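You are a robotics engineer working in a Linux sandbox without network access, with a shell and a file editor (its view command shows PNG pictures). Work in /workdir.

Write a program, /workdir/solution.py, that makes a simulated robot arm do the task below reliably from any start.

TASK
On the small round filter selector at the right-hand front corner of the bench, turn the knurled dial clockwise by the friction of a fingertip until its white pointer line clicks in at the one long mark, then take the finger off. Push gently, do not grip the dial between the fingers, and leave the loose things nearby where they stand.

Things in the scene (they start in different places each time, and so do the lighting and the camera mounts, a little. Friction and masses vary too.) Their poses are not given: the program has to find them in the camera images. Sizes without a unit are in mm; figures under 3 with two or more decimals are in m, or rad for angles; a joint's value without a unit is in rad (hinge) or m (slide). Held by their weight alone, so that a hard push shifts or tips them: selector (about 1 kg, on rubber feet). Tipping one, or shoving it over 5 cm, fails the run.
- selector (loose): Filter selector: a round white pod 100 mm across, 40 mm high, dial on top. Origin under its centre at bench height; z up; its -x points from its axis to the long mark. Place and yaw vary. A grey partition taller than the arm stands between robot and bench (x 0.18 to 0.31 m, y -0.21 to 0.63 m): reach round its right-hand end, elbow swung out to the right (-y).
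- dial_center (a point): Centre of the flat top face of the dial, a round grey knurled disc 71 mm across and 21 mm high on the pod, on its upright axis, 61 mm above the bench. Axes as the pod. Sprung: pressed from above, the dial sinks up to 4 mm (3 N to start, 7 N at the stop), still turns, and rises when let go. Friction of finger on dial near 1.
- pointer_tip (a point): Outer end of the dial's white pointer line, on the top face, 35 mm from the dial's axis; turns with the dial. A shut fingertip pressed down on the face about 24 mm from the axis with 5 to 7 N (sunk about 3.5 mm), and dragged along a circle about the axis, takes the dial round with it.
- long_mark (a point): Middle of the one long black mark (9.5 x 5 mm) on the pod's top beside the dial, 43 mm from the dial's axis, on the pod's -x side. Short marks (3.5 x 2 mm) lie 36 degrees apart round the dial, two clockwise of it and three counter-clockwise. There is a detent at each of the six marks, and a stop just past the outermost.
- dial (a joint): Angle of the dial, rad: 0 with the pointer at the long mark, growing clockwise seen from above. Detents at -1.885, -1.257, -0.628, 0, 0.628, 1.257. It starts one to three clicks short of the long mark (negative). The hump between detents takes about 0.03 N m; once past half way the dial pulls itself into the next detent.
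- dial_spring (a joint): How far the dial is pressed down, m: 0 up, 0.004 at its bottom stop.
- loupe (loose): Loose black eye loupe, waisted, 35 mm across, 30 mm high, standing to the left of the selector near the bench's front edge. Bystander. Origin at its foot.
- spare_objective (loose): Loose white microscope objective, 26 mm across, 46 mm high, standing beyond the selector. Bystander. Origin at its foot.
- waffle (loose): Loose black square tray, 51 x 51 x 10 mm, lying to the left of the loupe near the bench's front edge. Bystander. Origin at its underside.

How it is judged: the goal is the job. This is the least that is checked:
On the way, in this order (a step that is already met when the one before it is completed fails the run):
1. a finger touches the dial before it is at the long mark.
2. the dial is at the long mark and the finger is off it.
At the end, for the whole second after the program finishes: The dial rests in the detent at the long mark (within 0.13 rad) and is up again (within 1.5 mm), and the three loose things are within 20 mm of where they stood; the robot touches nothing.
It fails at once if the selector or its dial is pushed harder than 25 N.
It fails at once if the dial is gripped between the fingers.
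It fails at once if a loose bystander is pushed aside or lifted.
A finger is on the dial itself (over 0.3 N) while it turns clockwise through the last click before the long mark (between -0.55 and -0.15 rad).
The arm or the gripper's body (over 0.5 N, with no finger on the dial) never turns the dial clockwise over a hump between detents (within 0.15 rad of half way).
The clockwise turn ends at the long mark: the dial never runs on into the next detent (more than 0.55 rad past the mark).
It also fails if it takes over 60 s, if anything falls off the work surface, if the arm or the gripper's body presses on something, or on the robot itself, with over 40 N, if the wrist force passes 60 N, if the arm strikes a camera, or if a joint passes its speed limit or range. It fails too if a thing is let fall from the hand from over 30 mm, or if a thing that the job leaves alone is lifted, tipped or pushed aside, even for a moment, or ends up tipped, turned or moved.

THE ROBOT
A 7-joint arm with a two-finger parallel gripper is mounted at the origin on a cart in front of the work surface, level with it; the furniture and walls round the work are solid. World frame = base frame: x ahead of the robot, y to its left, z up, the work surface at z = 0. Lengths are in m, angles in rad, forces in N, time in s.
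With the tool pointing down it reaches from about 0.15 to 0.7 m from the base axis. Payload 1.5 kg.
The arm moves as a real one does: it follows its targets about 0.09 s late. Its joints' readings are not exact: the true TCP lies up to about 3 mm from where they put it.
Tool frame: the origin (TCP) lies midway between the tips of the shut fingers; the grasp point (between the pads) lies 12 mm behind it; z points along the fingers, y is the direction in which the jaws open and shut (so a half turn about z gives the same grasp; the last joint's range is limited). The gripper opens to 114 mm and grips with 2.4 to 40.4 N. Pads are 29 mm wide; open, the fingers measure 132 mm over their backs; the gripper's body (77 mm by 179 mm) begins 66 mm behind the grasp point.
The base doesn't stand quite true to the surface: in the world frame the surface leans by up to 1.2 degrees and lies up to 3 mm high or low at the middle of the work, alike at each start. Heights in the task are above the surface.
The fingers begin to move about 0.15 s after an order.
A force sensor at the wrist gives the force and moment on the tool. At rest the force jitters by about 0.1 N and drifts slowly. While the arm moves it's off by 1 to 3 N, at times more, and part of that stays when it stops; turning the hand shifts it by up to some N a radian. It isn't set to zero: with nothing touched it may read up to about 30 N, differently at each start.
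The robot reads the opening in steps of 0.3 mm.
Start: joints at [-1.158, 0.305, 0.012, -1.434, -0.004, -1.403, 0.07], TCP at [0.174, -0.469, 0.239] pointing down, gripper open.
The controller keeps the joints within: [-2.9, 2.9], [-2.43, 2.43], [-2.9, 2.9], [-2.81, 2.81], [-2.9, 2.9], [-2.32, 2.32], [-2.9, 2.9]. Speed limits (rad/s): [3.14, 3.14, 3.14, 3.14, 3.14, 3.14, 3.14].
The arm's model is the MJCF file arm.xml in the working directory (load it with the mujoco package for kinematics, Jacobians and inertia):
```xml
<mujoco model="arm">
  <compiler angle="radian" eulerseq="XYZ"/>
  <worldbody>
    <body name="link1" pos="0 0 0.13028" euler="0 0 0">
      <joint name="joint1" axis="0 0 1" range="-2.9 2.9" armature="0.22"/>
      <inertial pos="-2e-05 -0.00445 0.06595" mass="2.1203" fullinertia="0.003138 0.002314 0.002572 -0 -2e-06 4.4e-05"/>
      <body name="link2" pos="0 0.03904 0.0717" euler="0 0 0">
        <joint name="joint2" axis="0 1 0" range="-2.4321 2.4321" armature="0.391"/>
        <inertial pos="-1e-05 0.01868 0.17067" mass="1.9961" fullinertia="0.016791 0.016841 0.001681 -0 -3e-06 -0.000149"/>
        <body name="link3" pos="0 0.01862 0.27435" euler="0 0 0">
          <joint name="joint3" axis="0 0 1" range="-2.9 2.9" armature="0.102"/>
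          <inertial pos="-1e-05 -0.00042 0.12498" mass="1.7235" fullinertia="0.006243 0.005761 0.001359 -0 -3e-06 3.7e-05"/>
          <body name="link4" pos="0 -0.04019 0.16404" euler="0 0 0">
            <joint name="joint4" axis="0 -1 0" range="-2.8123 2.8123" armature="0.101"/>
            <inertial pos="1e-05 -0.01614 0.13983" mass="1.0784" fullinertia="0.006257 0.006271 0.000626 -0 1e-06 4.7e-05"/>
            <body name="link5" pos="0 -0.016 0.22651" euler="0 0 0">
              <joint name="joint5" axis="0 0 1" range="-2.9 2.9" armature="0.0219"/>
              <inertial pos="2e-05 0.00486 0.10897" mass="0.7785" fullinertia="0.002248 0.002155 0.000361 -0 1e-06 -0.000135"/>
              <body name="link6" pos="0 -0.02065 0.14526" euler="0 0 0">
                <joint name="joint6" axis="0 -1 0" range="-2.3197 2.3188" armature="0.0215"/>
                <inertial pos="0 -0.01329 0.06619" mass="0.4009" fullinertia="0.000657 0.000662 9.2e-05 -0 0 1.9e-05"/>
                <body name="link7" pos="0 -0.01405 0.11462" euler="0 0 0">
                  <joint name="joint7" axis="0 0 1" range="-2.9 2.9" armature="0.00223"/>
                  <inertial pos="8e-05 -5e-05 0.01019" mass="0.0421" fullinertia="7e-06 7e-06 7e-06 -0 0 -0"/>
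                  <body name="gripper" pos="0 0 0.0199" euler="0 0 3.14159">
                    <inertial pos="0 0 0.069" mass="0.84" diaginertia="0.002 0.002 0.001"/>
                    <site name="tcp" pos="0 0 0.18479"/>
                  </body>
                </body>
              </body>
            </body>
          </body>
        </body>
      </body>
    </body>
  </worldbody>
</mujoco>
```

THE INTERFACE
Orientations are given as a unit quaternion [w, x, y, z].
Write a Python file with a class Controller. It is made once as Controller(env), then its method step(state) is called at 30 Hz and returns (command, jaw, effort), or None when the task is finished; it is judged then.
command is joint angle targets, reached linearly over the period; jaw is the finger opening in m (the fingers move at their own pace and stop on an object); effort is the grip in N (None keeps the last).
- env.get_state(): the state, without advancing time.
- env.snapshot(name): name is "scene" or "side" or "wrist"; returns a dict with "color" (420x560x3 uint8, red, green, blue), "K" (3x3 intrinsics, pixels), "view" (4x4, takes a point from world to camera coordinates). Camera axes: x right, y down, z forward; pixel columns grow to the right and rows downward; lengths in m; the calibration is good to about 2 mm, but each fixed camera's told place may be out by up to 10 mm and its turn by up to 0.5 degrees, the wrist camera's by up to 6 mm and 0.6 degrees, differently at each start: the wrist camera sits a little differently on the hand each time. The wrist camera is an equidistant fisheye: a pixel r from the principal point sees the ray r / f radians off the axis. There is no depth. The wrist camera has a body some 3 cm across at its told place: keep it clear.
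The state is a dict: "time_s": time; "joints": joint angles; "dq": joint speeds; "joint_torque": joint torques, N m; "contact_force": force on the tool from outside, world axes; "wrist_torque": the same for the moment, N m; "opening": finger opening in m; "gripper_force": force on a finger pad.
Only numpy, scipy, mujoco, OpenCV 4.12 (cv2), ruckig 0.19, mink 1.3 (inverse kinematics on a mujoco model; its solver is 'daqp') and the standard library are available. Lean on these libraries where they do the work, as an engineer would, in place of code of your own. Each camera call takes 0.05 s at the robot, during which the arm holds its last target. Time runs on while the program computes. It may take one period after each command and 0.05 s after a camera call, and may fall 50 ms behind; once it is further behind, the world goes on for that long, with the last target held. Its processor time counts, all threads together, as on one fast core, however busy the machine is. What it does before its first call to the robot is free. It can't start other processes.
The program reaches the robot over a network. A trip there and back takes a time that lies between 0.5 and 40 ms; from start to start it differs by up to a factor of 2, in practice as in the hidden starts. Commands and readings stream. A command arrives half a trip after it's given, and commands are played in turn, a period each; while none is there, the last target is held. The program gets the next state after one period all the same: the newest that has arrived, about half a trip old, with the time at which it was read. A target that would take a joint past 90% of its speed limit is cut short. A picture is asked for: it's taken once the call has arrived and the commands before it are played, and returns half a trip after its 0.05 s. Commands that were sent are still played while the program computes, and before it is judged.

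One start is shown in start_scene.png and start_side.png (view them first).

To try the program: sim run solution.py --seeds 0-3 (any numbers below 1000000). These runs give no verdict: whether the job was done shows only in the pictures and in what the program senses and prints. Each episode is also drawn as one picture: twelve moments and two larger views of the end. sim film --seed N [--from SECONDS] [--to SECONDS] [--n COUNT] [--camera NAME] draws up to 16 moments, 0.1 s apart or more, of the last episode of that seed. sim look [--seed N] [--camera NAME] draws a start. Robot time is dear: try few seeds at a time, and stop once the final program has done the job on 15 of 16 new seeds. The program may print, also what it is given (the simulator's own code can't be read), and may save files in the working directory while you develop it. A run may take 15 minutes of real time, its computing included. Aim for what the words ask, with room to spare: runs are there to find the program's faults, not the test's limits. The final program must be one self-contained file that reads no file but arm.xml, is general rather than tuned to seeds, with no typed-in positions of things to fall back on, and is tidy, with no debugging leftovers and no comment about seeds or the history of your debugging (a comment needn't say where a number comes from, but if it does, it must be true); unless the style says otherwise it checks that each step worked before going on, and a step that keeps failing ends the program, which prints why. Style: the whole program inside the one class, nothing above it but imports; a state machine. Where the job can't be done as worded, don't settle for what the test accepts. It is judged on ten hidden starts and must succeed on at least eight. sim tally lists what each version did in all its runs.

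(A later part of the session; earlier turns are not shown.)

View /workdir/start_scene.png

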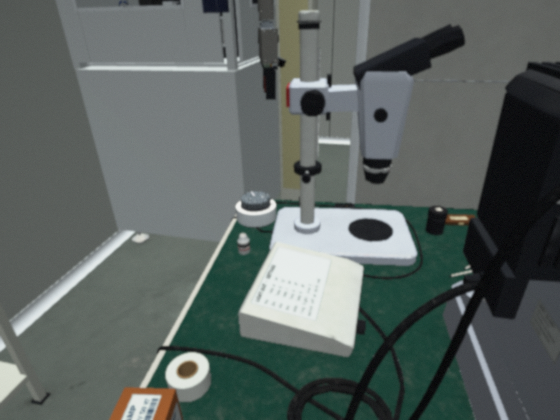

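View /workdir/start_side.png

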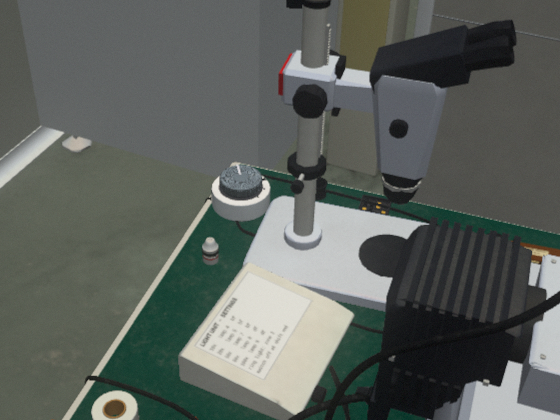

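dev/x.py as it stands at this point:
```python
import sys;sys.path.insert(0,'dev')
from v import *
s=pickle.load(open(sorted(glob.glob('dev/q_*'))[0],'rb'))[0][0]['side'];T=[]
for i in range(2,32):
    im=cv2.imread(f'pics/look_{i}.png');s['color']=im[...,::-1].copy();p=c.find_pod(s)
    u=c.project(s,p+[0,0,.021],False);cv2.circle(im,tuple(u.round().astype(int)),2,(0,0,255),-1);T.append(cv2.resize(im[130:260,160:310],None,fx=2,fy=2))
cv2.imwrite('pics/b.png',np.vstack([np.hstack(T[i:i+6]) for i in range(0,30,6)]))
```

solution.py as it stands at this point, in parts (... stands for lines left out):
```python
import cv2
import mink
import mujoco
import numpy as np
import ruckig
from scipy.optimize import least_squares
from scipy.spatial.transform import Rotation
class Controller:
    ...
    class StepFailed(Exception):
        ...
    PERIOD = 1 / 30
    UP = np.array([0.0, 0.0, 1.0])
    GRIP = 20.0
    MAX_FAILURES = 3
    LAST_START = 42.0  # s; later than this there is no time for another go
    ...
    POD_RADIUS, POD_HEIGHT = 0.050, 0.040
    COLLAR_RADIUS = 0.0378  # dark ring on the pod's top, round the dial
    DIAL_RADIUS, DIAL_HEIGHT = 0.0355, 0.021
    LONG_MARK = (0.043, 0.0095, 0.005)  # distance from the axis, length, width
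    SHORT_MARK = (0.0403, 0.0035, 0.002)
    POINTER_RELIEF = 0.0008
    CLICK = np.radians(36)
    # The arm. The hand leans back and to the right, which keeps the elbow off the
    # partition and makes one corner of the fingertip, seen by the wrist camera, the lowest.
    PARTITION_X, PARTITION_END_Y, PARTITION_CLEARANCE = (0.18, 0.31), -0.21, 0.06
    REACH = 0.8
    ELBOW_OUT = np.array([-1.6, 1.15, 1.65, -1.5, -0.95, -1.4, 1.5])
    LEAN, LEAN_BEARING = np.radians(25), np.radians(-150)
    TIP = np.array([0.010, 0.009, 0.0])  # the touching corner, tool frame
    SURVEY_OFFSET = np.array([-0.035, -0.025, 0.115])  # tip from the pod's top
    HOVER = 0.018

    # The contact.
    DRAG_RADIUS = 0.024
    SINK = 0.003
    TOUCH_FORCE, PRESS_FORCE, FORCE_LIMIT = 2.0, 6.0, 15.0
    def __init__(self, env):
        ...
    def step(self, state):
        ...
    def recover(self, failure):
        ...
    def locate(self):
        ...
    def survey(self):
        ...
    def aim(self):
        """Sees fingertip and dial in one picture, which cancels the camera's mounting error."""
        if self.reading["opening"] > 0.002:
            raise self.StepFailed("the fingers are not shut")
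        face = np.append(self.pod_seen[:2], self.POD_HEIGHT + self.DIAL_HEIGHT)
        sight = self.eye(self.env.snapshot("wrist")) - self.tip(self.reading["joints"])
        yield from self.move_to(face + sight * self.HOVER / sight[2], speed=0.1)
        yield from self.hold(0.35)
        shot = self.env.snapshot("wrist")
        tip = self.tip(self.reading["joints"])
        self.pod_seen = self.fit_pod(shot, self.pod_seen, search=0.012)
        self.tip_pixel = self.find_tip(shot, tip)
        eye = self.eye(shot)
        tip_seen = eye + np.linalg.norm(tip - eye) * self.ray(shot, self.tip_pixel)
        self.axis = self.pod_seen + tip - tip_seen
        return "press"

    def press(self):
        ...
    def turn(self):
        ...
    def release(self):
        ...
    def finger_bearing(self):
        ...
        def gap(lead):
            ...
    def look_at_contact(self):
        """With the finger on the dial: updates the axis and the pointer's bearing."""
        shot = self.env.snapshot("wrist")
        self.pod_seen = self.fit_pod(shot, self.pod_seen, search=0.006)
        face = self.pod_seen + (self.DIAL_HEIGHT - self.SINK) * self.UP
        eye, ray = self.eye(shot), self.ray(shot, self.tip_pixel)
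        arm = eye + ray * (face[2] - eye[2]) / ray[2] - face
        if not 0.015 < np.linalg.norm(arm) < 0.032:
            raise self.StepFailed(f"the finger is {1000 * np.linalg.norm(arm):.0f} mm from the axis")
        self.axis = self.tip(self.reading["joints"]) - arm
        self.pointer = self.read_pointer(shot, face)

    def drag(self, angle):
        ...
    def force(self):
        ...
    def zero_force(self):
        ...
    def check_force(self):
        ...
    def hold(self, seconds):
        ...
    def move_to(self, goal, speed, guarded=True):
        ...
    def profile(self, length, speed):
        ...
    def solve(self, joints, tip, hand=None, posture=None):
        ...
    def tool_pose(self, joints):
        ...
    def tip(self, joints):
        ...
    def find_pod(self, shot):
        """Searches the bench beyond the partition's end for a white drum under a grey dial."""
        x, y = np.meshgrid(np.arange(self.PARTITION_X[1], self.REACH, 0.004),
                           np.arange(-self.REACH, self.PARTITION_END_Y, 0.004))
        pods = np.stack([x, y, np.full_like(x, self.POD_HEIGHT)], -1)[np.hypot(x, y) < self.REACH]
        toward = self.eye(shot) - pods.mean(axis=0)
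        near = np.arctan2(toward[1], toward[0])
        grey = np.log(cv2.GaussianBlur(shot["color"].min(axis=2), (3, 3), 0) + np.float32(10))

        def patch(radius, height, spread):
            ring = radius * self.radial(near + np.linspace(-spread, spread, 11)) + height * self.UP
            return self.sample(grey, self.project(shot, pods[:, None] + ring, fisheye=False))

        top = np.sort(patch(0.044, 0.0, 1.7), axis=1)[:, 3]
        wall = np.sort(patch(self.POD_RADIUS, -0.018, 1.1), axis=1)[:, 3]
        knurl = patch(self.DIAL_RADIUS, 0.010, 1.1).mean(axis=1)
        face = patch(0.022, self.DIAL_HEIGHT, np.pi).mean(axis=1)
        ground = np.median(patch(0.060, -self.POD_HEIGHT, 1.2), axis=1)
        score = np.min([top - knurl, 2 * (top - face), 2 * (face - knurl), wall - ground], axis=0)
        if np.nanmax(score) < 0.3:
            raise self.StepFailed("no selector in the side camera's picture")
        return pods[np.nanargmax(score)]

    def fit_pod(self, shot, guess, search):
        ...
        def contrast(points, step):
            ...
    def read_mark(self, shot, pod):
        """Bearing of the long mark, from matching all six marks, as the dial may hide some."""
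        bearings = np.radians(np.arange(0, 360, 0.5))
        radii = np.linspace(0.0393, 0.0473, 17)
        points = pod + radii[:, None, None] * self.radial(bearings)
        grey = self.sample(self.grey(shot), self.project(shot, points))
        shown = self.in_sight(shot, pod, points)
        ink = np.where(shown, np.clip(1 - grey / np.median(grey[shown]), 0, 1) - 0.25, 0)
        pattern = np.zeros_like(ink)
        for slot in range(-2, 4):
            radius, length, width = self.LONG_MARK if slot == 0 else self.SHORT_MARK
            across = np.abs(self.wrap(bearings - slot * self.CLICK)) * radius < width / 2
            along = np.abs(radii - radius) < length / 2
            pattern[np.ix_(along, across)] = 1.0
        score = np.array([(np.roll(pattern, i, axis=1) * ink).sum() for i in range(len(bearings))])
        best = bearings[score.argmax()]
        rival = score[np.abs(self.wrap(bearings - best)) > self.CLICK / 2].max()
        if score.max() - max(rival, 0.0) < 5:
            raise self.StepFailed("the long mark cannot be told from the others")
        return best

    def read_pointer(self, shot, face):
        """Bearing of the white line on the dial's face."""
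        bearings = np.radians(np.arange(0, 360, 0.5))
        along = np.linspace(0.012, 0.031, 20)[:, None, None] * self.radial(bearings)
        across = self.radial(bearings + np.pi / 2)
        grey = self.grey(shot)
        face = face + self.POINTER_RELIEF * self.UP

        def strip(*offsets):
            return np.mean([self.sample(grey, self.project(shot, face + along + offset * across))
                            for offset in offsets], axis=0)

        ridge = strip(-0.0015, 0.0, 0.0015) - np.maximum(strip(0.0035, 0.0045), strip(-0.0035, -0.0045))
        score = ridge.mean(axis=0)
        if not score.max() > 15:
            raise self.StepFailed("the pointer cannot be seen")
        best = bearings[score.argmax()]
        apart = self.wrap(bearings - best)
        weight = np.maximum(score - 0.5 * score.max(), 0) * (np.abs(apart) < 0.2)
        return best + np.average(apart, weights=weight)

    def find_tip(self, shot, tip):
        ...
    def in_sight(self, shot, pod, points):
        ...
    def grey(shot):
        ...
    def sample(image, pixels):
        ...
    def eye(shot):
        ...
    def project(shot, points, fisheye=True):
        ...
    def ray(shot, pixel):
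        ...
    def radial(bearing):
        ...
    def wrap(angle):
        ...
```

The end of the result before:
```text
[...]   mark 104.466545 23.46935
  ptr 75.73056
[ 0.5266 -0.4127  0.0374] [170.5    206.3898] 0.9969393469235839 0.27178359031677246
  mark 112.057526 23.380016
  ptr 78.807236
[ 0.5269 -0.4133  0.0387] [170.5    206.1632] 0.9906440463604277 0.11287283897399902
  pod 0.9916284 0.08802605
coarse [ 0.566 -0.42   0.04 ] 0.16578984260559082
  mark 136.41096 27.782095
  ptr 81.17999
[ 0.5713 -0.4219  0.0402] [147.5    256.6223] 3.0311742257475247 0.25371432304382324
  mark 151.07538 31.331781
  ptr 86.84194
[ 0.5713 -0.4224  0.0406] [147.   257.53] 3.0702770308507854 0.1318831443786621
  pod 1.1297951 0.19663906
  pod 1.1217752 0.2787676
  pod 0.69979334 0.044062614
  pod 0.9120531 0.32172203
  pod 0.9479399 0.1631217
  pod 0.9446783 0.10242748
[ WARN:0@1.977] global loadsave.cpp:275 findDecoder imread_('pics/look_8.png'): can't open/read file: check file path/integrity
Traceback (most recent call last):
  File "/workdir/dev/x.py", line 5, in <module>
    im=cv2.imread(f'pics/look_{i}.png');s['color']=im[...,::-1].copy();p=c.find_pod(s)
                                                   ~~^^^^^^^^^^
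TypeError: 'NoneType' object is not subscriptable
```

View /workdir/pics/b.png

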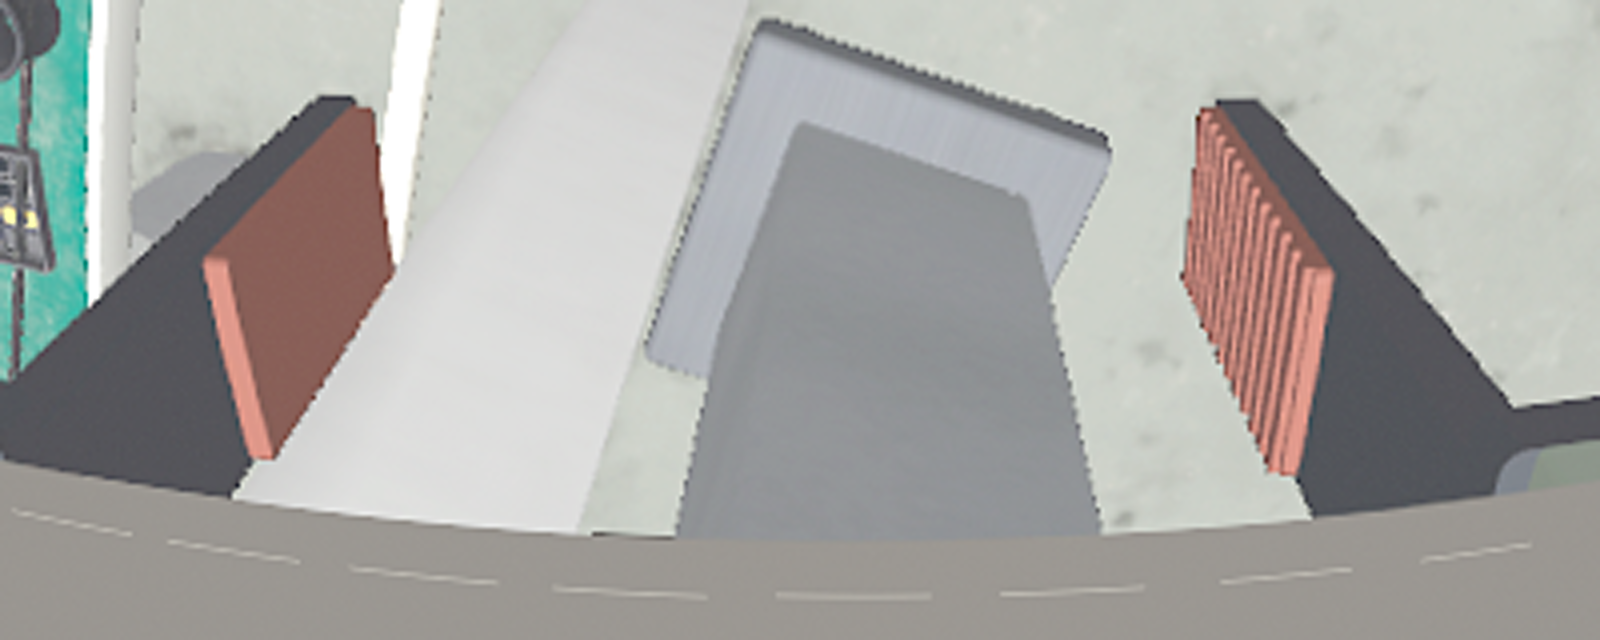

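```bash
cd /workdir; ls pics | tr '\n' ' '; sed -i "s/^for i in range(2,32):/for f in [f for f in sorted(glob.glob('pics\/look_*')) if f!='pics\/look_1.png']:/; s/f'pics\/look_{i}.png'/f/" dev/x.py; python3 dev/x.py
```

View /workdir/pics/b.png

```text
a.png b.png film_6_0.png film_6_1.png film_6_2.png film_6_3.png look_1.png look_10.png look_11.png look_12.png look_13.png look_14.png look_15.png look_16.png look_17.png look_18.png look_19.png look_2.png look_20.png look_21.png look_22.png look_23.png look_24.png look_25.png look_26.png look_27.png look_28.png look_29.png look_3.png look_30.png look_31.png look_32.png look_4.png look_5.png look_6.png look_7.png look_9.png part_0_0.png   pod 0.6979618 0.15267754
  pod 0.7391143 0.16518164
  pod 0.5187168 0.08290863
  pod 0.87193966 0.089221954
  pod 1.0697715 0.12950635
  pod 0.97695327 0.12616062
  pod 0.9661007 0.05479431
  pod 1.0415578 0.21759796
  pod 1.2056446 0.1379242
  pod 1.0201921 0.25092697
  pod 1.1297951 0.19663906
  pod 1.1202943 0.087462425
  pod 1.1286535 0.26992226
  pod 0.9631014 0.13980865
  pod 0.5666208 0.070711136
  pod 0.8737993 0.20838356
  pod 0.65423965 0.042312622
  pod 0.814661 0.10633707
  pod 0.8090687 0.2610116
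  pod 1.0149946 0.1691103
  pod 1.0046139 0.34829903
  pod 1.1217752 0.2787676
  pod 0.8356514 0.24272633
  pod 1.1516666 0.040569305
  pod 1.2569485 0.082645416
  pod 0.69979334 0.044062614
  pod 0.9120531 0.32172203
  pod 0.9479399 0.1631217
  pod 0.9446783 0.10242748
  pod 0.4818492 0.23394203
```

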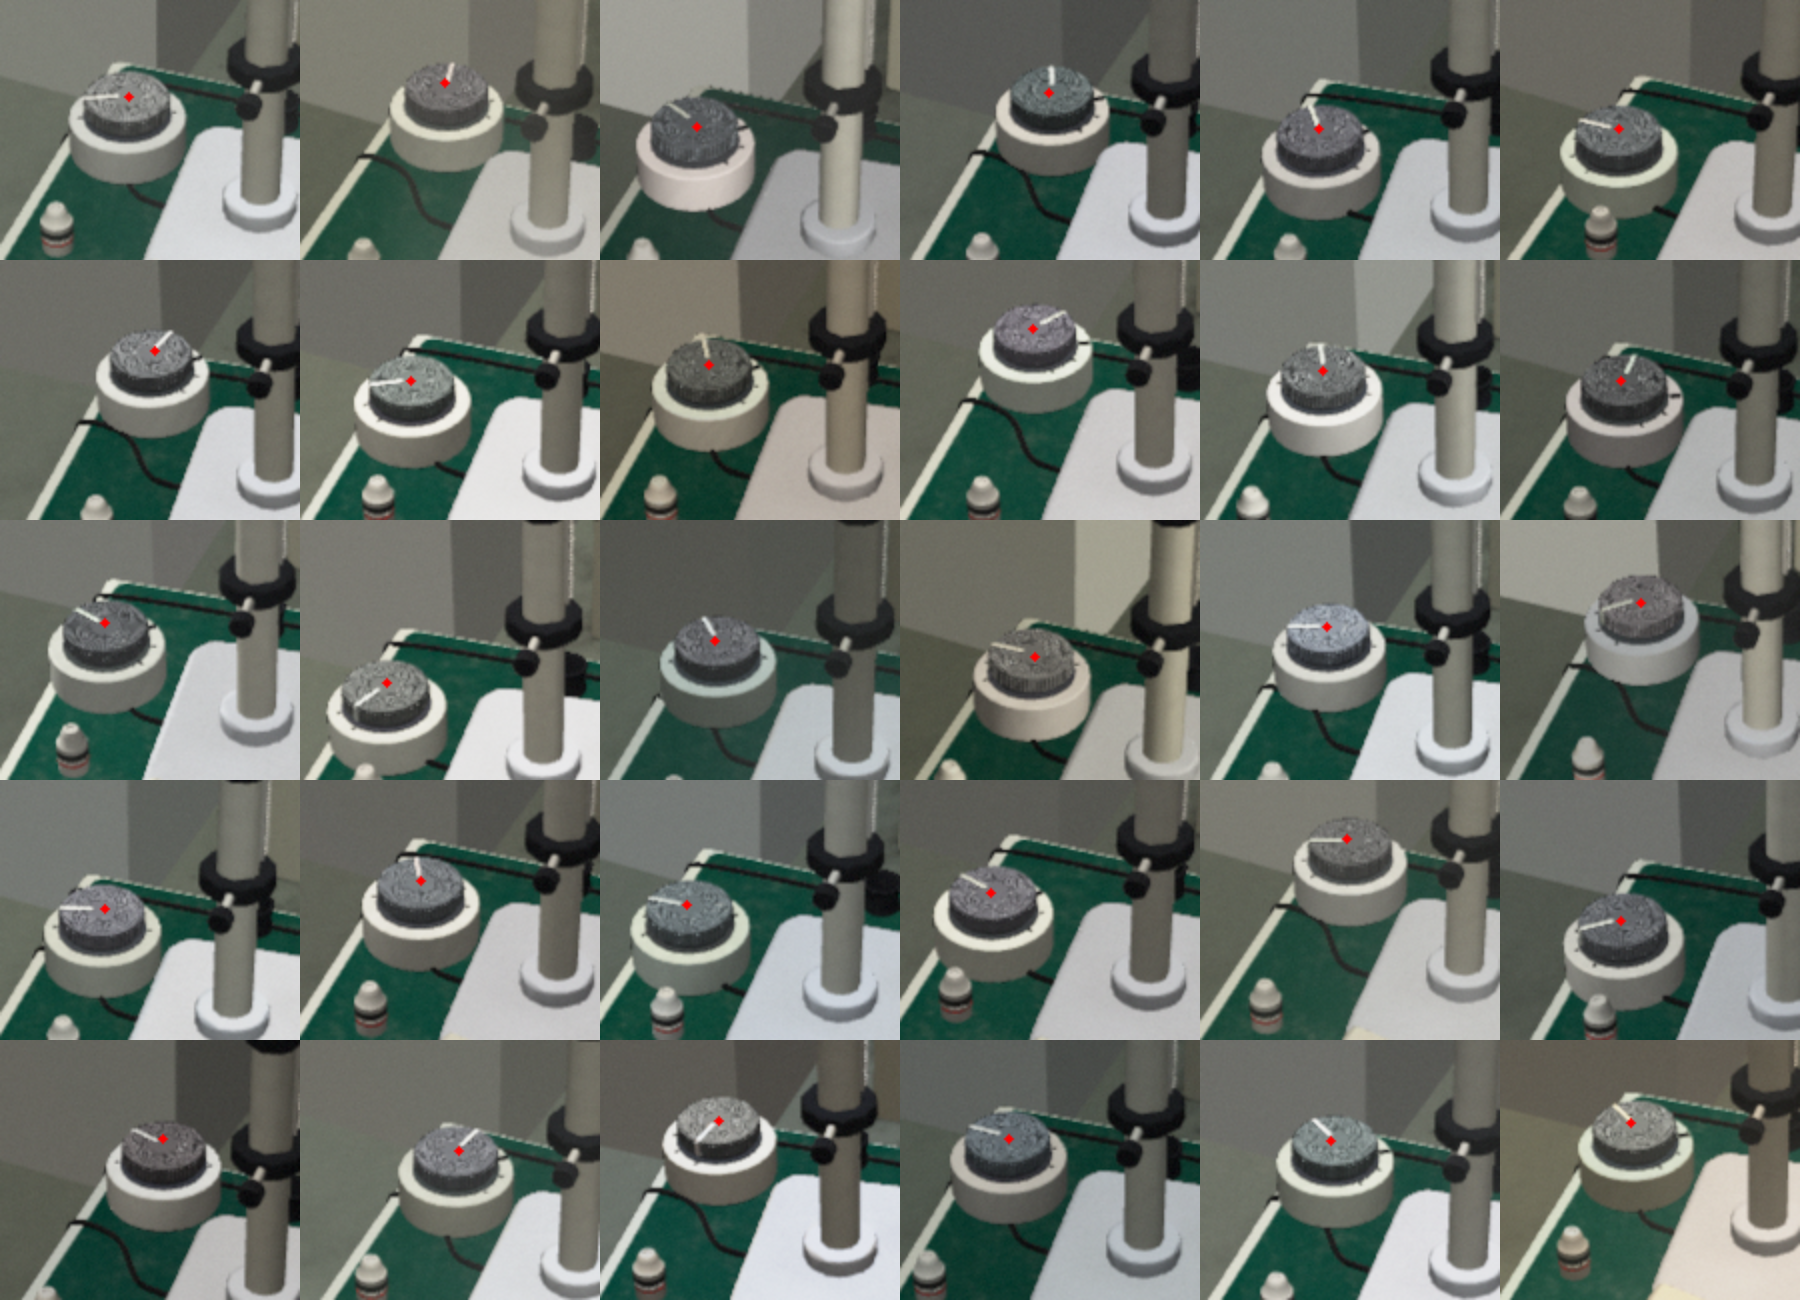

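```bash
cd /workdir; python3 - <<'E'
s=open('solution.py').read()
s=s.replace("""        score = np.min([top - knurl, 2 * (top - face), 2 * (face - knurl), wall - ground], axis=0)
        if np.nanmax(score) < 0.3:""","""        cues = np.array([top - knurl, 2 * (top - face), 2 * (face - knurl), wall - ground])
        score = cues.min(axis=0) + np.minimum(cues, 1.0).mean(axis=0)
        if np.nanmax(score) < 0.8:""")
s=s.replace("[-0.035, -0.025, 0.115]","[-0.03, -0.01, 0.115]")
open('solution.py','w').write(s)
E
cat > dev/mk.sh <<'X'
sed 's/^        if score.max() - max(rival/        print("  mark",np.degrees(best),score.max(),rival)\n&/; s/^        if not score.max() > 15/        print("  ptr",score.max())\n&/; s/^        if np.nanmax(score) < 0.8/        b=pods[np.nanargmax(score)];print("  pod",b,np.nanmax(score),np.nanmax(score[np.linalg.norm(pods-b,axis=1)>.04]))\n&/; s/^        self.axis = self.tip(self.reading\["joints"\]) - arm/&;print("  arm",np.linalg.norm(arm).round(4),self.axis.round(4),self.pod_seen.round(4))/; s/^        return "press"/        print("  aim",self.axis.round(4),self.pod_seen.round(4),self.tip_pixel)\n&/' solution.py > dev/dbg.py
cp dev/dbg.py dev/logged.py; cat >> dev/logged.py <<'E'

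import pickle,time
_C=Controller
class Controller(_C):
    def __init__(s,env):
        s.shots=[];s.log=[]
        class E:
            def snapshot(_,n):
                r=env.snapshot(n);s.shots.append((s.state,n,r,s.reading));return r
        super().__init__(E())
    def step(s,st):
        r=super().step(st);s.log.append((s.state,st,s.target,s.tare))
        if r is None: pickle.dump((s.shots,s.log),open('/workdir/dev/r_%d.pkl'%int(time.time()*1000),'wb'))
        return r
E
X
sh dev/mk.sh; python3 dev/x.py | awk '{print $(NF-1),$NF}' | sort -n | head -8; sim run dev/logged.py --seeds 3,10
```

```text
1.2548108 0.5652114
1.3779318 0.59260035
1.458276 0.41429067
1.5677996 0.6978383
1.5810047 0.5357705
1.5850065 0.552749
1.643095 0.4567877
1.6762615 0.54107106
seed 3: ran (20.82 s)
  peaks (forces smoothed over 0.04 s; joint_speed as a share of its limit): {'wrist_N': 6.63, 'joint_speed': 0.28}
  printed:
      pod [ 0.566 -0.42   0.04 ] 2.0233784 0.7161958
      mark 147.0 135.18124 26.795979
      ptr 81.96024
    dial at -1.918 rad
      aim [ 0.5697 -0.421   0.0421] [ 0.5702 -0.4228  0.0411] [270.5 245.5]
      arm 0.0246 [ 0.5698 -0.4215  0.0598] [ 0.5702 -0.4235  0.041 ]
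      ptr 87.19658
      arm 0.0242 [ 0.5699 -0.421   0.059 ] [ 0.5699 -0.4236  0.0411]
      ptr 85.60756
    stroke 0.641 rad turned the dial 0.663 rad at 5.1 N
      arm 0.0244 [ 0.5699 -0.4204  0.0585] [ 0.5697 -0.4234  0.0412]
      ptr 86.03587
    stroke 0.630 rad turned the dial 0.634 rad at 5.3 N
      arm 0.0251 [ 0.5702 -0.4195  0.0581] [ 0.5696 -0.423   0.0413]
      ptr 87.83936
    stroke 0.626 rad turned the dial 0.610 rad at 5.6 N
      mark 147.5 134.69922 28.13408
      ptr 78.05986
    dial at +0.017 rad
    done: the pointer rests at the long mark and the finger is off
seed 10: ran (16.08 s)
  peaks (forces smoothed over 0.04 s; joint_speed as a share of its limit): {'wrist_N': 6.1, 'joint_speed': 0.44}
  printed:
      pod [ 0.478 -0.408  0.04 ] 1.6348002 0.47682583
      mark 161.5 155.38647 35.90841
      ptr 99.706985
    dial at -0.626 rad
      aim [ 0.4866 -0.4105  0.0377] [ 0.4904 -0.4111  0.039 ] [263.5 248.5]
      arm 0.0279 [ 0.4842 -0.4145  0.0604] [ 0.49   -0.4118  0.0393]
      ptr 105.536865
      arm 0.028 [ 0.4843 -0.4136  0.0596] [ 0.4898 -0.4114  0.0392]
      ptr 102.73779
    stroke 0.592 rad turned the dial 0.592 rad at 4.8 N
      mark 161.5 150.10822 33.434334
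      ptr 93.50293
    dial at +0.013 rad
    done: the pointer rests at the long mark and the finger is off
seed 3 drawn, picture: /workdir/pics/film_8_3.png
seed 10 drawn, picture: /workdir/pics/film_8_10.png
2 run
```

View /workdir/pics/film_8_3.png

```bash
cd /workdir; cat > dev/y.py <<'E'
import sys;sys.path.insert(0,'.')
from solution import *
import glob,pickle
np.set_printoptions(precision=2,suppress=True,linewidth=170)
c=Controller(None);R=[]
for f in sorted(glob.glob('dev/r_*'))[-int(sys.argv[1]):]:
    sh,L=pickle.load(open(f,'rb'))
    W=[cv2.resize(s['color'][90:330,150:390,::-1],(360,360)) for st,n,s,r in sh if n=='wrist'];W=W[:1]+W[2:]
    W=(W[:2]+W[-3:] if len(W)>=5 else W+[W[0]*0]*(5-len(W)));R.append(np.hstack(W))
    if len(sys.argv)>2:
      P=[l for l in L if l[0] in('press','turn','release')]
      for st,r,t,ta in P[::4]: print(st,round(r['time_s'],2),1e3*c.tip(r['joints']),1e3*(c.tip(t)-c.tip(r['joints'])),r['contact_force']-ta,r['opening'])
cv2.imwrite('pics/a.png',np.vstack(R))
E
python3 dev/y.py 2 v
```

View /workdir/pics/a.png

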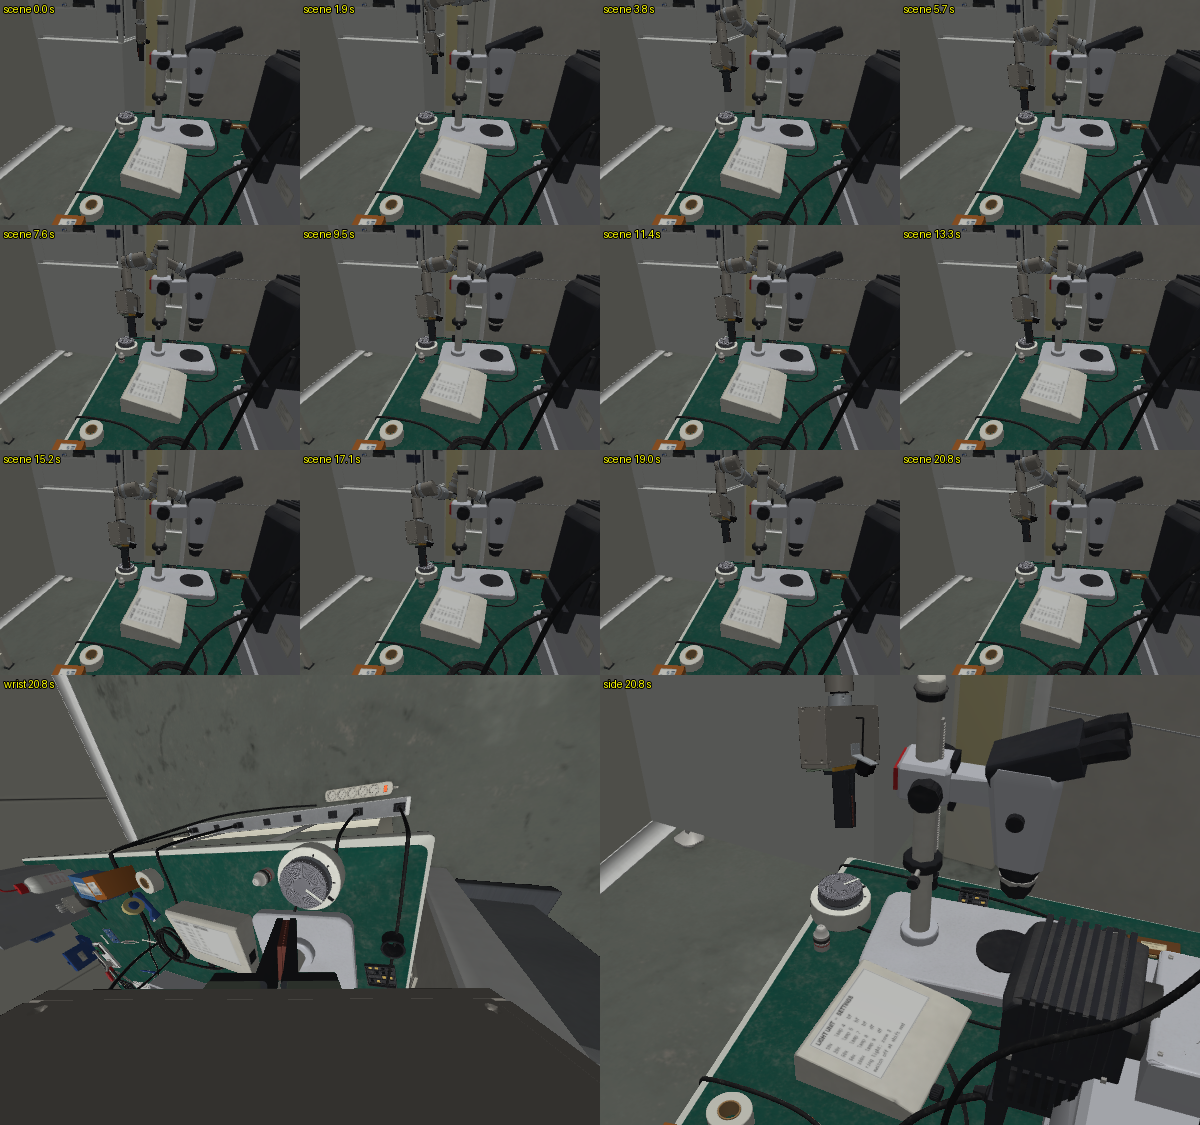

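```text
press 4.92 [ 483.17 -424.27   79.01] [-0.01 -0.21 -0.01] [ 0.06  0.6  -0.67] 0.000306
press 5.13 [ 483.19 -424.43   79.07] [ 0.51  0.37 -0.07] [ 0.03  0.46 -0.92] 0.000306
press 5.27 [ 483.46 -424.29   78.86] [2.72 2.22 0.14] [-0.13  0.21 -0.94] 0.000306
press 5.4 [ 485.93 -422.37   78.64] [5.1  4.18 0.36] [ 0.55  0.17 -0.89] 0.000306
press 5.53 [ 490.9  -418.29   78.25] [6.24 4.99 0.75] [ 0.16  0.33 -1.02] 0.000306
press 5.67 [ 497.2  -412.87   77.64] [5.88 4.32 1.36] [ 0.34  0.68 -0.81] 0.000306
press 5.8 [ 503.17 -407.77   77.46] [4.22 2.66 1.54] [ 0.12  0.19 -1.03] 0.000306
press 5.93 [ 507.63 -404.14   78.11] [1.65 0.55 0.89] [ 0.37  0.79 -0.54] 0.000306
press 6.07 [ 509.9  -402.5    78.63] [-0.35 -0.87  0.37] [ 0.13  0.6  -0.75] 0.000306
press 6.2 [ 510.04 -402.66   78.86] [-0.48 -0.71  0.14] [ 0.01  0.18 -0.9 ] 0.000306
press 6.33 [ 509.49 -403.89   78.84] [0.07 0.52 0.16] [ 0.56  0.12 -1.26] 0.000306
press 6.47 [ 509.4  -403.97   78.92] [0.16 0.6  0.08] [-0.07  0.11 -0.47] 0.000306
press 6.6 [ 509.46 -403.8    78.96] [ 0.1   0.43 -0.23] [ 0.02 -0.07  0.18] 0.000306
press 6.73 [ 509.6  -403.78   78.97] [-0.05  0.41 -1.3 ] [ 0.02 -0.17 -0.04] 0.000306
press 6.87 [ 509.73 -404.37   78.62] [-0.17  1.   -2.02] [-0.12 -0.05 -0.01] 0.000306
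press 7.0 [ 509.83 -405.03   78.22] [-0.27  1.66 -2.69] [ 0.2  -0.08  0.05] 0.000306
press 7.13 [ 509.64 -404.68   77.39] [-0.09  1.31 -2.92] [ 0.11 -0.02 -0.12] 0.000306
press 7.27 [ 509.52 -404.3    76.02] [ 0.03  0.93 -2.62] [ 0.07 -0.5   0.  ] 0.000306
press 7.4 [ 509.48 -403.91   74.22] [ 0.08  0.55 -1.89] [0.04 0.23 0.2 ] 0.000306
press 7.53 [ 509.45 -403.7    72.68] [ 0.11  0.33 -1.42] [-0.03 -0.06  0.51] 0.000306
press 7.67 [ 509.44 -403.59   71.39] [ 0.12  0.22 -1.19] [ 0.14 -0.1  -0.01] 0.000306
press 7.8 [ 509.43 -403.55   70.24] [ 0.12  0.18 -1.1 ] [ 0.18  0.   -0.01] 0.000306
press 7.93 [ 509.44 -403.54   69.15] [ 0.12  0.17 -1.09] [ 0.09 -0.26  0.03] 0.000306
press 8.07 [ 509.4  -403.55   68.06] [ 0.15  0.18 -1.06] [ 0.14 -0.28 -0.16] 0.000306
press 8.2 [ 509.4  -403.57   67.  ] [ 0.16  0.2  -1.07] [-0.09  0.14  0.3 ] 0.000306
press 8.33 [ 509.37 -403.6    65.94] [ 0.19  0.23 -1.08] [-0.12  0.07  0.22] 0.000306
press 8.47 [ 509.5  -403.44   64.89] [ 0.06  0.07 -1.09] [ 0.25 -0.14  0.12] 0.000306
press 8.6 [ 509.56 -403.37   63.82] [-0.   -0.   -1.08] [ 0.02 -0.09  0.27] 0.000306
press 8.73 [ 509.73 -403.37   63.17] [-0.18  0.   -1.5 ] [-0.53  0.    1.74] 0.000306
press 8.87 [ 509.81 -403.34   62.62] [-0.25 -0.03 -1.  ] [-1.31 -0.01  2.8 ] 0.000306
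press 9.0 [ 509.8  -403.35   62.31] [-0.25 -0.02 -0.99] [-1.31 -0.1   3.22] 0.000306
press 9.13 [ 509.8  -403.37   61.9 ] [-0.24  0.   -1.1 ] [-1.   -0.19  3.33] 0.000306
press 9.27 [ 509.81 -403.32   61.31] [-0.25 -0.05 -1.01] [-1.27 -0.43  3.89] 0.000306
press 9.4 [ 509.8  -403.33   60.85] [-0.25 -0.04 -0.76] [-1.19 -0.48  4.37] 0.000306
press 9.53 [ 509.78 -403.33   60.57] [-0.23 -0.04 -0.51] [-1.08 -0.15  4.41] 0.000306
press 9.67 [ 509.76 -403.32   60.42] [-0.21 -0.05 -0.36] [-0.93 -0.18  4.52] 0.000306
press 9.8 [ 509.75 -403.31   60.38] [-0.2  -0.05 -0.32] [-1.07 -0.56  4.55] 0.000306
turn 10.02 [ 509.74 -403.3    60.24] [-0.15 -0.17 -0.31] [-1.23 -0.29  4.49] 0.000306
turn 10.15 [ 509.77 -403.3    60.05] [ 0.09 -0.79 -0.24] [-1.2  -0.42  4.97] 0.000306
turn 10.28 [ 509.76 -403.26   59.52] [ 0.64 -2.29  0.2 ] [-1.28 -0.37  5.27] 0.000306
turn 10.42 [ 509.87 -403.44   59.38] [ 1.15 -4.17  0.28] [-1.77  0.35  5.54] 0.000306
turn 10.55 [ 510.16 -403.98   59.13] [ 1.32 -5.86  0.47] [-2.56  1.83  5.75] 0.000306
turn 10.68 [ 510.79 -405.73   58.78] [ 0.99 -6.36  0.74] [-2.92  1.75  5.06] 0.000306
turn 10.82 [ 511.82 -410.08   59.13] [ 0.06 -4.29  0.34] [-1.93  1.07  5.29] 0.000306
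turn 10.95 [ 512.15 -413.8    59.4 ] [-0.36 -2.79  0.06] [-0.93  1.49  4.24] 0.000306
turn 11.08 [ 512.08 -416.79   59.56] [-0.48 -1.54 -0.1 ] [-1.05  0.44  4.65] 0.000306
turn 11.22 [ 511.8  -418.88   59.62] [-0.34 -0.33 -0.15] [-1.02  0.43  4.44] 0.000306
turn 11.35 [ 511.62 -419.78   59.61] [-0.19  0.38 -0.14] [-0.72  0.16  4.79] 0.000306
turn 11.48 [ 511.61 -419.88   59.63] [-0.18  0.48 -0.16] [-0.57  0.26  4.56] 0.000306
turn 11.62 [ 511.57 -419.89   59.61] [-0.14  0.49 -0.14] [-0.36 -0.1   4.61] 0.000306
release 11.83 [ 511.59 -419.83   59.61] [-0.16  0.43 -0.08] [-0.46  0.03  4.87] 0.000306
release 11.97 [ 511.58 -419.75   59.61] [-0.15  0.35  0.74] [-0.17 -0.1   4.68] 0.000306
release 12.1 [ 511.51 -419.76   59.69] [-0.07  0.35  2.89] [ 0.26 -0.26  4.24] 0.000306
release 12.23 [ 511.31 -419.97   59.93] [0.12 0.57 6.14] [ 1.06 -0.55  4.18] 0.000306
release 12.37 [ 510.83 -420.28   61.6 ] [0.6  0.88 8.35] [ 2.06 -0.31  2.21] 0.000306
release 12.5 [ 508.72 -419.03   64.81] [ 2.71 -0.37  9.  ] [-0.36  0.26 -0.34] 0.000306
release 12.63 [ 510.07 -419.09   70.8 ] [ 1.36 -0.31  6.25] [ 0.32  0.27 -0.1 ] 0.000306
release 12.77 [ 510.84 -419.24   75.66] [ 0.59 -0.16  3.25] [ 0.55  0.02 -0.09] 0.000306
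release 12.9 [ 511.2  -419.26   78.33] [ 0.23 -0.14  1.12] [0.3  0.07 0.02] 0.000306
release 13.03 [ 511.38 -419.23   79.16] [ 0.05 -0.17  0.3 ] [ 0.02 -0.11 -0.22] 0.000306
release 13.17 [ 511.42 -419.23   79.28] [ 0.02 -0.17  0.19] [ 0.2  -0.06 -0.18] 0.000306
press 5.47 [ 562.84 -435.39   78.97] [-0.01 -0.43  0.03] [-0.01  0.16 -0.67] 0.000306
press 5.69 [ 562.85 -435.37   78.98] [0.18 0.16 0.02] [-0.04  0.05 -0.77] 0.000306
press 5.83 [ 563.02 -435.44   79.03] [ 0.93  3.08 -0.03] [ 0.19  0.17 -0.66] 0.000306
press 5.96 [ 563.65 -434.27   78.75] [2.1  7.53 0.25] [-0.01 -0.3  -0.5 ] 0.000306
press 6.09 [ 565.18 -428.19   77.13] [2.89 8.68 1.87] [-0.16 -0.26 -0.58] 0.000306
press 6.22 [ 567.27 -420.41   75.91] [3.19 8.32 3.09] [-0.6  -0.05 -0.9 ] 0.000306
press 6.36 [ 569.58 -413.09   76.44] [3.13 8.   2.56] [ 0.08  0.46 -0.96] 0.000306
press 6.49 [ 571.71 -406.28   76.98] [2.6  6.16 2.02] [-0.01 -0.12 -0.64] 0.000306
press 6.62 [ 573.4  -401.03   77.45] [1.61 3.07 1.55] [ 0.07  0.52 -0.52] 0.000306
press 6.76 [ 574.63 -398.28   78.3 ] [0.48 0.63 0.7 ] [ 0.24  0.42 -0.64] 0.000306
press 6.89 [ 574.89 -397.85   78.64] [0.22 0.21 0.36] [-0.   -0.24 -0.81] 0.000306
press 7.03 [ 575.03 -397.76   78.85] [0.08 0.12 0.15] [-0.29 -0.14 -0.87] 0.000306
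press 7.16 [ 575.09 -397.71   78.95] [0.01 0.07 0.05] [-0.12 -0.22 -0.6 ] 0.000306
press 7.29 [ 575.12 -397.68   78.99] [-0.02  0.03 -0.26] [-0.22 -0.15 -0.11] 0.000306
press 7.42 [ 575.17 -397.64   78.98] [-0.07 -0.01 -1.31] [-0.1   0.07  0.14] 0.000306
press 7.56 [ 575.45 -397.46   78.86] [-0.35 -0.18 -2.26] [ 0.06 -0.04 -0.1 ] 0.000306
press 7.69 [ 575.77 -397.36   78.78] [-0.66 -0.29 -3.25] [-0.13 -0.02 -0.12] 0.000306
press 7.83 [ 576.08 -397.27   78.69] [-0.97 -0.37 -4.22] [-0.05 -0.04  0.12] 0.000306
press 7.96 [ 576.37 -397.01   78.02] [-1.27 -0.63 -4.62] [-0.04  0.02  0.29] 0.000306
press 8.09 [ 575.99 -397.09   75.6 ] [-0.88 -0.55 -3.26] [0.17 0.1  0.26] 0.000306
press 8.22 [ 575.73 -397.11   73.45] [-0.62 -0.53 -2.18] [-0.07  0.1  -0.  ] 0.000306
press 8.36 [ 575.59 -397.1    71.81] [-0.48 -0.54 -1.61] [0.14 0.06 0.16] 0.000306
press 8.49 [ 575.46 -397.2    70.49] [-0.35 -0.44 -1.36] [ 0.05  0.04 -0.09] 0.000306
press 8.62 [ 575.24 -397.5    69.35] [-0.14 -0.14 -1.28] [0.19 0.27 0.04] 0.000306
press 8.76 [ 575.15 -397.59   68.23] [-0.05 -0.05 -1.23] [0.05 0.35 0.07] 0.000306
press 8.89 [ 575.12 -397.67   67.16] [-0.01  0.02 -1.22] [ 0.23  0.21 -0.05] 0.000306
press 9.03 [ 575.07 -397.67   66.08] [ 0.03  0.03 -1.22] [0.31 0.23 0.05] 0.000306
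press 9.16 [ 575.09 -397.67   65.01] [ 0.02  0.02 -1.21] [0.23 0.14 0.17] 0.000306
press 9.29 [ 575.09 -397.65   63.95] [ 0.01  0.01 -1.22] [-0.13  0.01  0.28] 0.000306
press 9.43 [ 575.14 -397.63   62.93] [-0.03 -0.01 -1.26] [-0.28  0.13  0.54] 0.000306
press 9.56 [ 575.31 -397.62   62.46] [-0.2  -0.02 -1.6 ] [-0.66 -0.15  2.45] 0.000306
press 9.69 [ 575.37 -397.59   61.93] [-0.26 -0.06 -1.15] [-0.98  0.08  3.21] 0.000306
press 9.82 [ 575.36 -397.6    61.65] [-0.26 -0.05 -1.24] [-0.94  0.08  3.45] 0.000306
press 9.96 [ 575.33 -397.59   61.17] [-0.22 -0.05 -1.25] [-0.92 -0.07  3.66] 0.000306
press 10.09 [ 575.35 -397.6    60.66] [-0.25 -0.05 -1.11] [-0.85  0.14  4.34] 0.000306
press 10.22 [ 575.34 -397.56   60.15] [-0.23 -0.08 -0.69] [-0.69  0.02  4.75] 0.000306
press 10.36 [ 575.33 -397.56   60.01] [-0.22 -0.09 -0.55] [-0.88 -0.3   4.98] 0.000306
press 10.49 [ 575.27 -397.55   59.8 ] [-0.17 -0.1  -0.33] [-1.06 -0.16  4.99] 0.000306
turn 10.72 [ 575.26 -397.54   59.72] [-0.15 -0.11 -0.32] [-0.75 -0.27  4.84] 0.000306
turn 10.85 [ 575.27 -397.56   59.69] [ 0.13 -0.15 -0.39] [-0.67  0.    5.07] 0.000306
turn 10.98 [ 575.26 -397.57   59.46] [ 1.11 -0.39 -0.25] [-0.67  0.3   5.35] 0.000306
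turn 11.12 [ 575.35 -397.51   58.86] [ 2.67 -0.97  0.3 ] [-1.14 -0.01  5.72] 0.000306
turn 11.25 [ 575.92 -397.68   58.47] [ 3.97 -1.55  0.68] [-2.82  0.67  5.71] 0.000306
turn 11.38 [ 577.36 -398.13   58.05] [ 4.35 -2.01  1.05] [-2.89  1.01  5.54] 0.000306
turn 11.52 [ 580.53 -399.41   58.5 ] [ 2.91 -1.79  0.5 ] [-1.9   0.81  4.87] 0.000306
turn 11.65 [ 583.14 -400.85   58.8 ] [ 1.94 -1.55  0.08] [-1.12  0.08  4.74] 0.000306
turn 11.78 [ 585.17 -402.28   58.92] [ 1.41 -1.42 -0.05] [-1.38 -0.01  4.45] 0.000306
turn 11.92 [ 586.89 -403.79   59.  ] [ 0.8  -1.02 -0.14] [-0.03  0.11  4.71] 0.000306
turn 12.05 [ 588.19 -405.13   59.08] [ 0.05 -0.28 -0.22] [-0.26 -0.21  4.45] 0.000306
turn 12.18 [ 588.31 -405.17   58.99] [ 0.03 -0.36 -0.13] [-0.98 -0.03  5.05] 0.000306
turn 12.32 [ 588.35 -405.25   59.02] [ 0.   -0.29 -0.15] [-0.88  0.31  5.04] 0.000306
turn 12.45 [ 588.34 -405.24   58.98] [ 0.01 -0.3  -0.11] [-0.96  0.13  5.25] 0.000306
turn 12.68 [ 588.37 -405.28   58.97] [ 0.   -0.28 -0.17] [-0.93  0.48  5.12] 0.000306
turn 12.82 [ 588.38 -405.28   58.94] [ 0.25 -0.6  -0.22] [-0.95  0.67  5.31] 0.000306
turn 12.95 [ 588.49 -405.39   58.8 ] [ 0.84 -1.4  -0.14] [-1.06  1.07  5.62] 0.000306
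turn 13.08 [ 588.72 -405.63   58.57] [ 1.61 -2.65  0.06] [-2.15  1.37  5.9 ] 0.000306
turn 13.22 [ 589.14 -406.15   58.24] [ 2.15 -3.83  0.38] [-3.04  2.02  5.74] 0.000306
turn 13.35 [ 590.48 -407.91   58.03] [ 1.65 -3.87  0.57] [-2.31  1.66  5.89] 0.000306
turn 13.48 [ 592.13 -410.77   58.41] [ 0.67 -2.85  0.12] [-1.09  1.52  5.2 ] 0.000306
turn 13.62 [ 593.16 -413.3    58.62] [ 0.17 -2.22 -0.24] [-0.86  0.93  4.52] 0.000306
turn 13.75 [ 593.81 -415.6    58.66] [-0.13 -1.75 -0.39] [-0.6   0.53  5.37] 0.000306
turn 13.88 [ 594.18 -417.73   58.6 ] [-0.33 -0.95 -0.34] [-0.11  0.39  5.02] 0.000306
turn 14.02 [ 594.29 -419.24   58.61] [-0.4  -0.02 -0.34] [0.17 0.44 5.2 ] 0.000306
turn 14.15 [ 594.33 -419.56   58.61] [-0.43  0.21 -0.34] [0.32 0.53 5.14] 0.000306
turn 14.28 [ 594.31 -419.58   58.56] [-0.41  0.23 -0.3 ] [0.55 0.53 5.35] 0.000306
turn 14.42 [ 594.29 -419.56   58.56] [-0.39  0.21 -0.3 ] [0.49 0.48 5.61] 0.000306
turn 14.65 [ 594.3  -419.53   58.51] [-0.4  0.1 -0.3] [0.47 0.24 5.57] 0.000306
turn 14.78 [ 594.32 -419.53   58.49] [-0.41 -0.48 -0.31] [0.3  0.23 5.66] 0.000306
turn 14.92 [ 594.3  -419.67   58.46] [-0.41 -1.66 -0.32] [0.28 0.45 5.43] 0.000306
turn 15.05 [ 594.32 -419.76   58.34] [-0.57 -3.41 -0.23] [-0.12  0.5   5.82] 0.000306
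turn 15.18 [ 594.46 -419.9    58.14] [-1.02 -5.2   0.01] [-0.74  1.52  6.54] 0.000306
turn 15.32 [ 594.51 -420.08   57.99] [-1.54 -6.92  0.19] [-1.04  2.21  6.14] 0.000306
turn 15.45 [ 594.49 -420.38   58.07] [-2.13 -8.48  0.14] [-0.84  3.18  6.33] 0.000306
turn 15.58 [ 594.45 -420.95   57.98] [-2.85 -9.71  0.22] [-0.19  4.08  5.65] 0.000306
turn 15.72 [ 594.37 -422.85   58.03] [-3.6  -9.38  0.13] [0.51 2.86 5.3 ] 0.000306
turn 15.85 [ 593.83 -426.55   58.23] [-3.64 -6.65 -0.16] [0.36 2.54 4.98] 0.000306
turn 15.98 [ 591.59 -432.46   58.16] [-1.62 -1.09 -0.16] [ 0.95 -0.06  5.39] 0.000306
turn 16.12 [ 589.84 -435.32   58.24] [ 0.11  1.75 -0.33] [0.55 1.8  5.1 ] 0.000306
turn 16.25 [ 590.1  -434.88   58.08] [-0.15  1.31 -0.17] [0.69 0.58 5.85] 0.000306
release 16.38 [ 590.07 -434.92   58.08] [-0.13  1.35 -0.16] [0.7  0.62 5.56] 0.000306
release 16.61 [ 590.04 -434.93   58.11] [-0.1   1.36  0.13] [0.67 0.73 5.51] 0.000306
release 16.74 [ 590.07 -434.9    58.12] [-0.12  1.32  1.6 ] [0.64 0.24 5.45] 0.000306
release 16.88 [ 589.95 -434.81   58.13] [-0.    1.23  4.54] [ 1.54 -0.07  4.94] 0.000306
release 17.01 [ 589.53 -434.86   58.31] [0.41 1.29 8.14] [ 2.95 -0.15  4.77] 0.000306
release 17.14 [ 588.35 -434.89   60.98] [1.6  1.32 9.36] [2.88 0.29 1.68] 0.000306
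release 17.27 [ 584.25 -434.26   63.64] [ 5.69  0.69 10.37] [-0.11  0.22 -0.98] 0.000306
release 17.41 [ 584.59 -436.96   69.59] [5.35 3.39 7.03] [ 0.03 -0.16  0.09] 0.000306
release 17.54 [ 586.86 -435.82   74.52] [3.08 2.25 3.23] [-0.03  0.13 -0.05] 0.000306
release 17.68 [ 588.53 -434.44   76.92] [1.41 0.87 0.99] [ 0.3  -0.23  0.3 ] 0.000306
release 17.81 [ 589.25 -433.78   77.5 ] [0.7  0.21 0.42] [0.09 0.38 0.02] 0.000306
```

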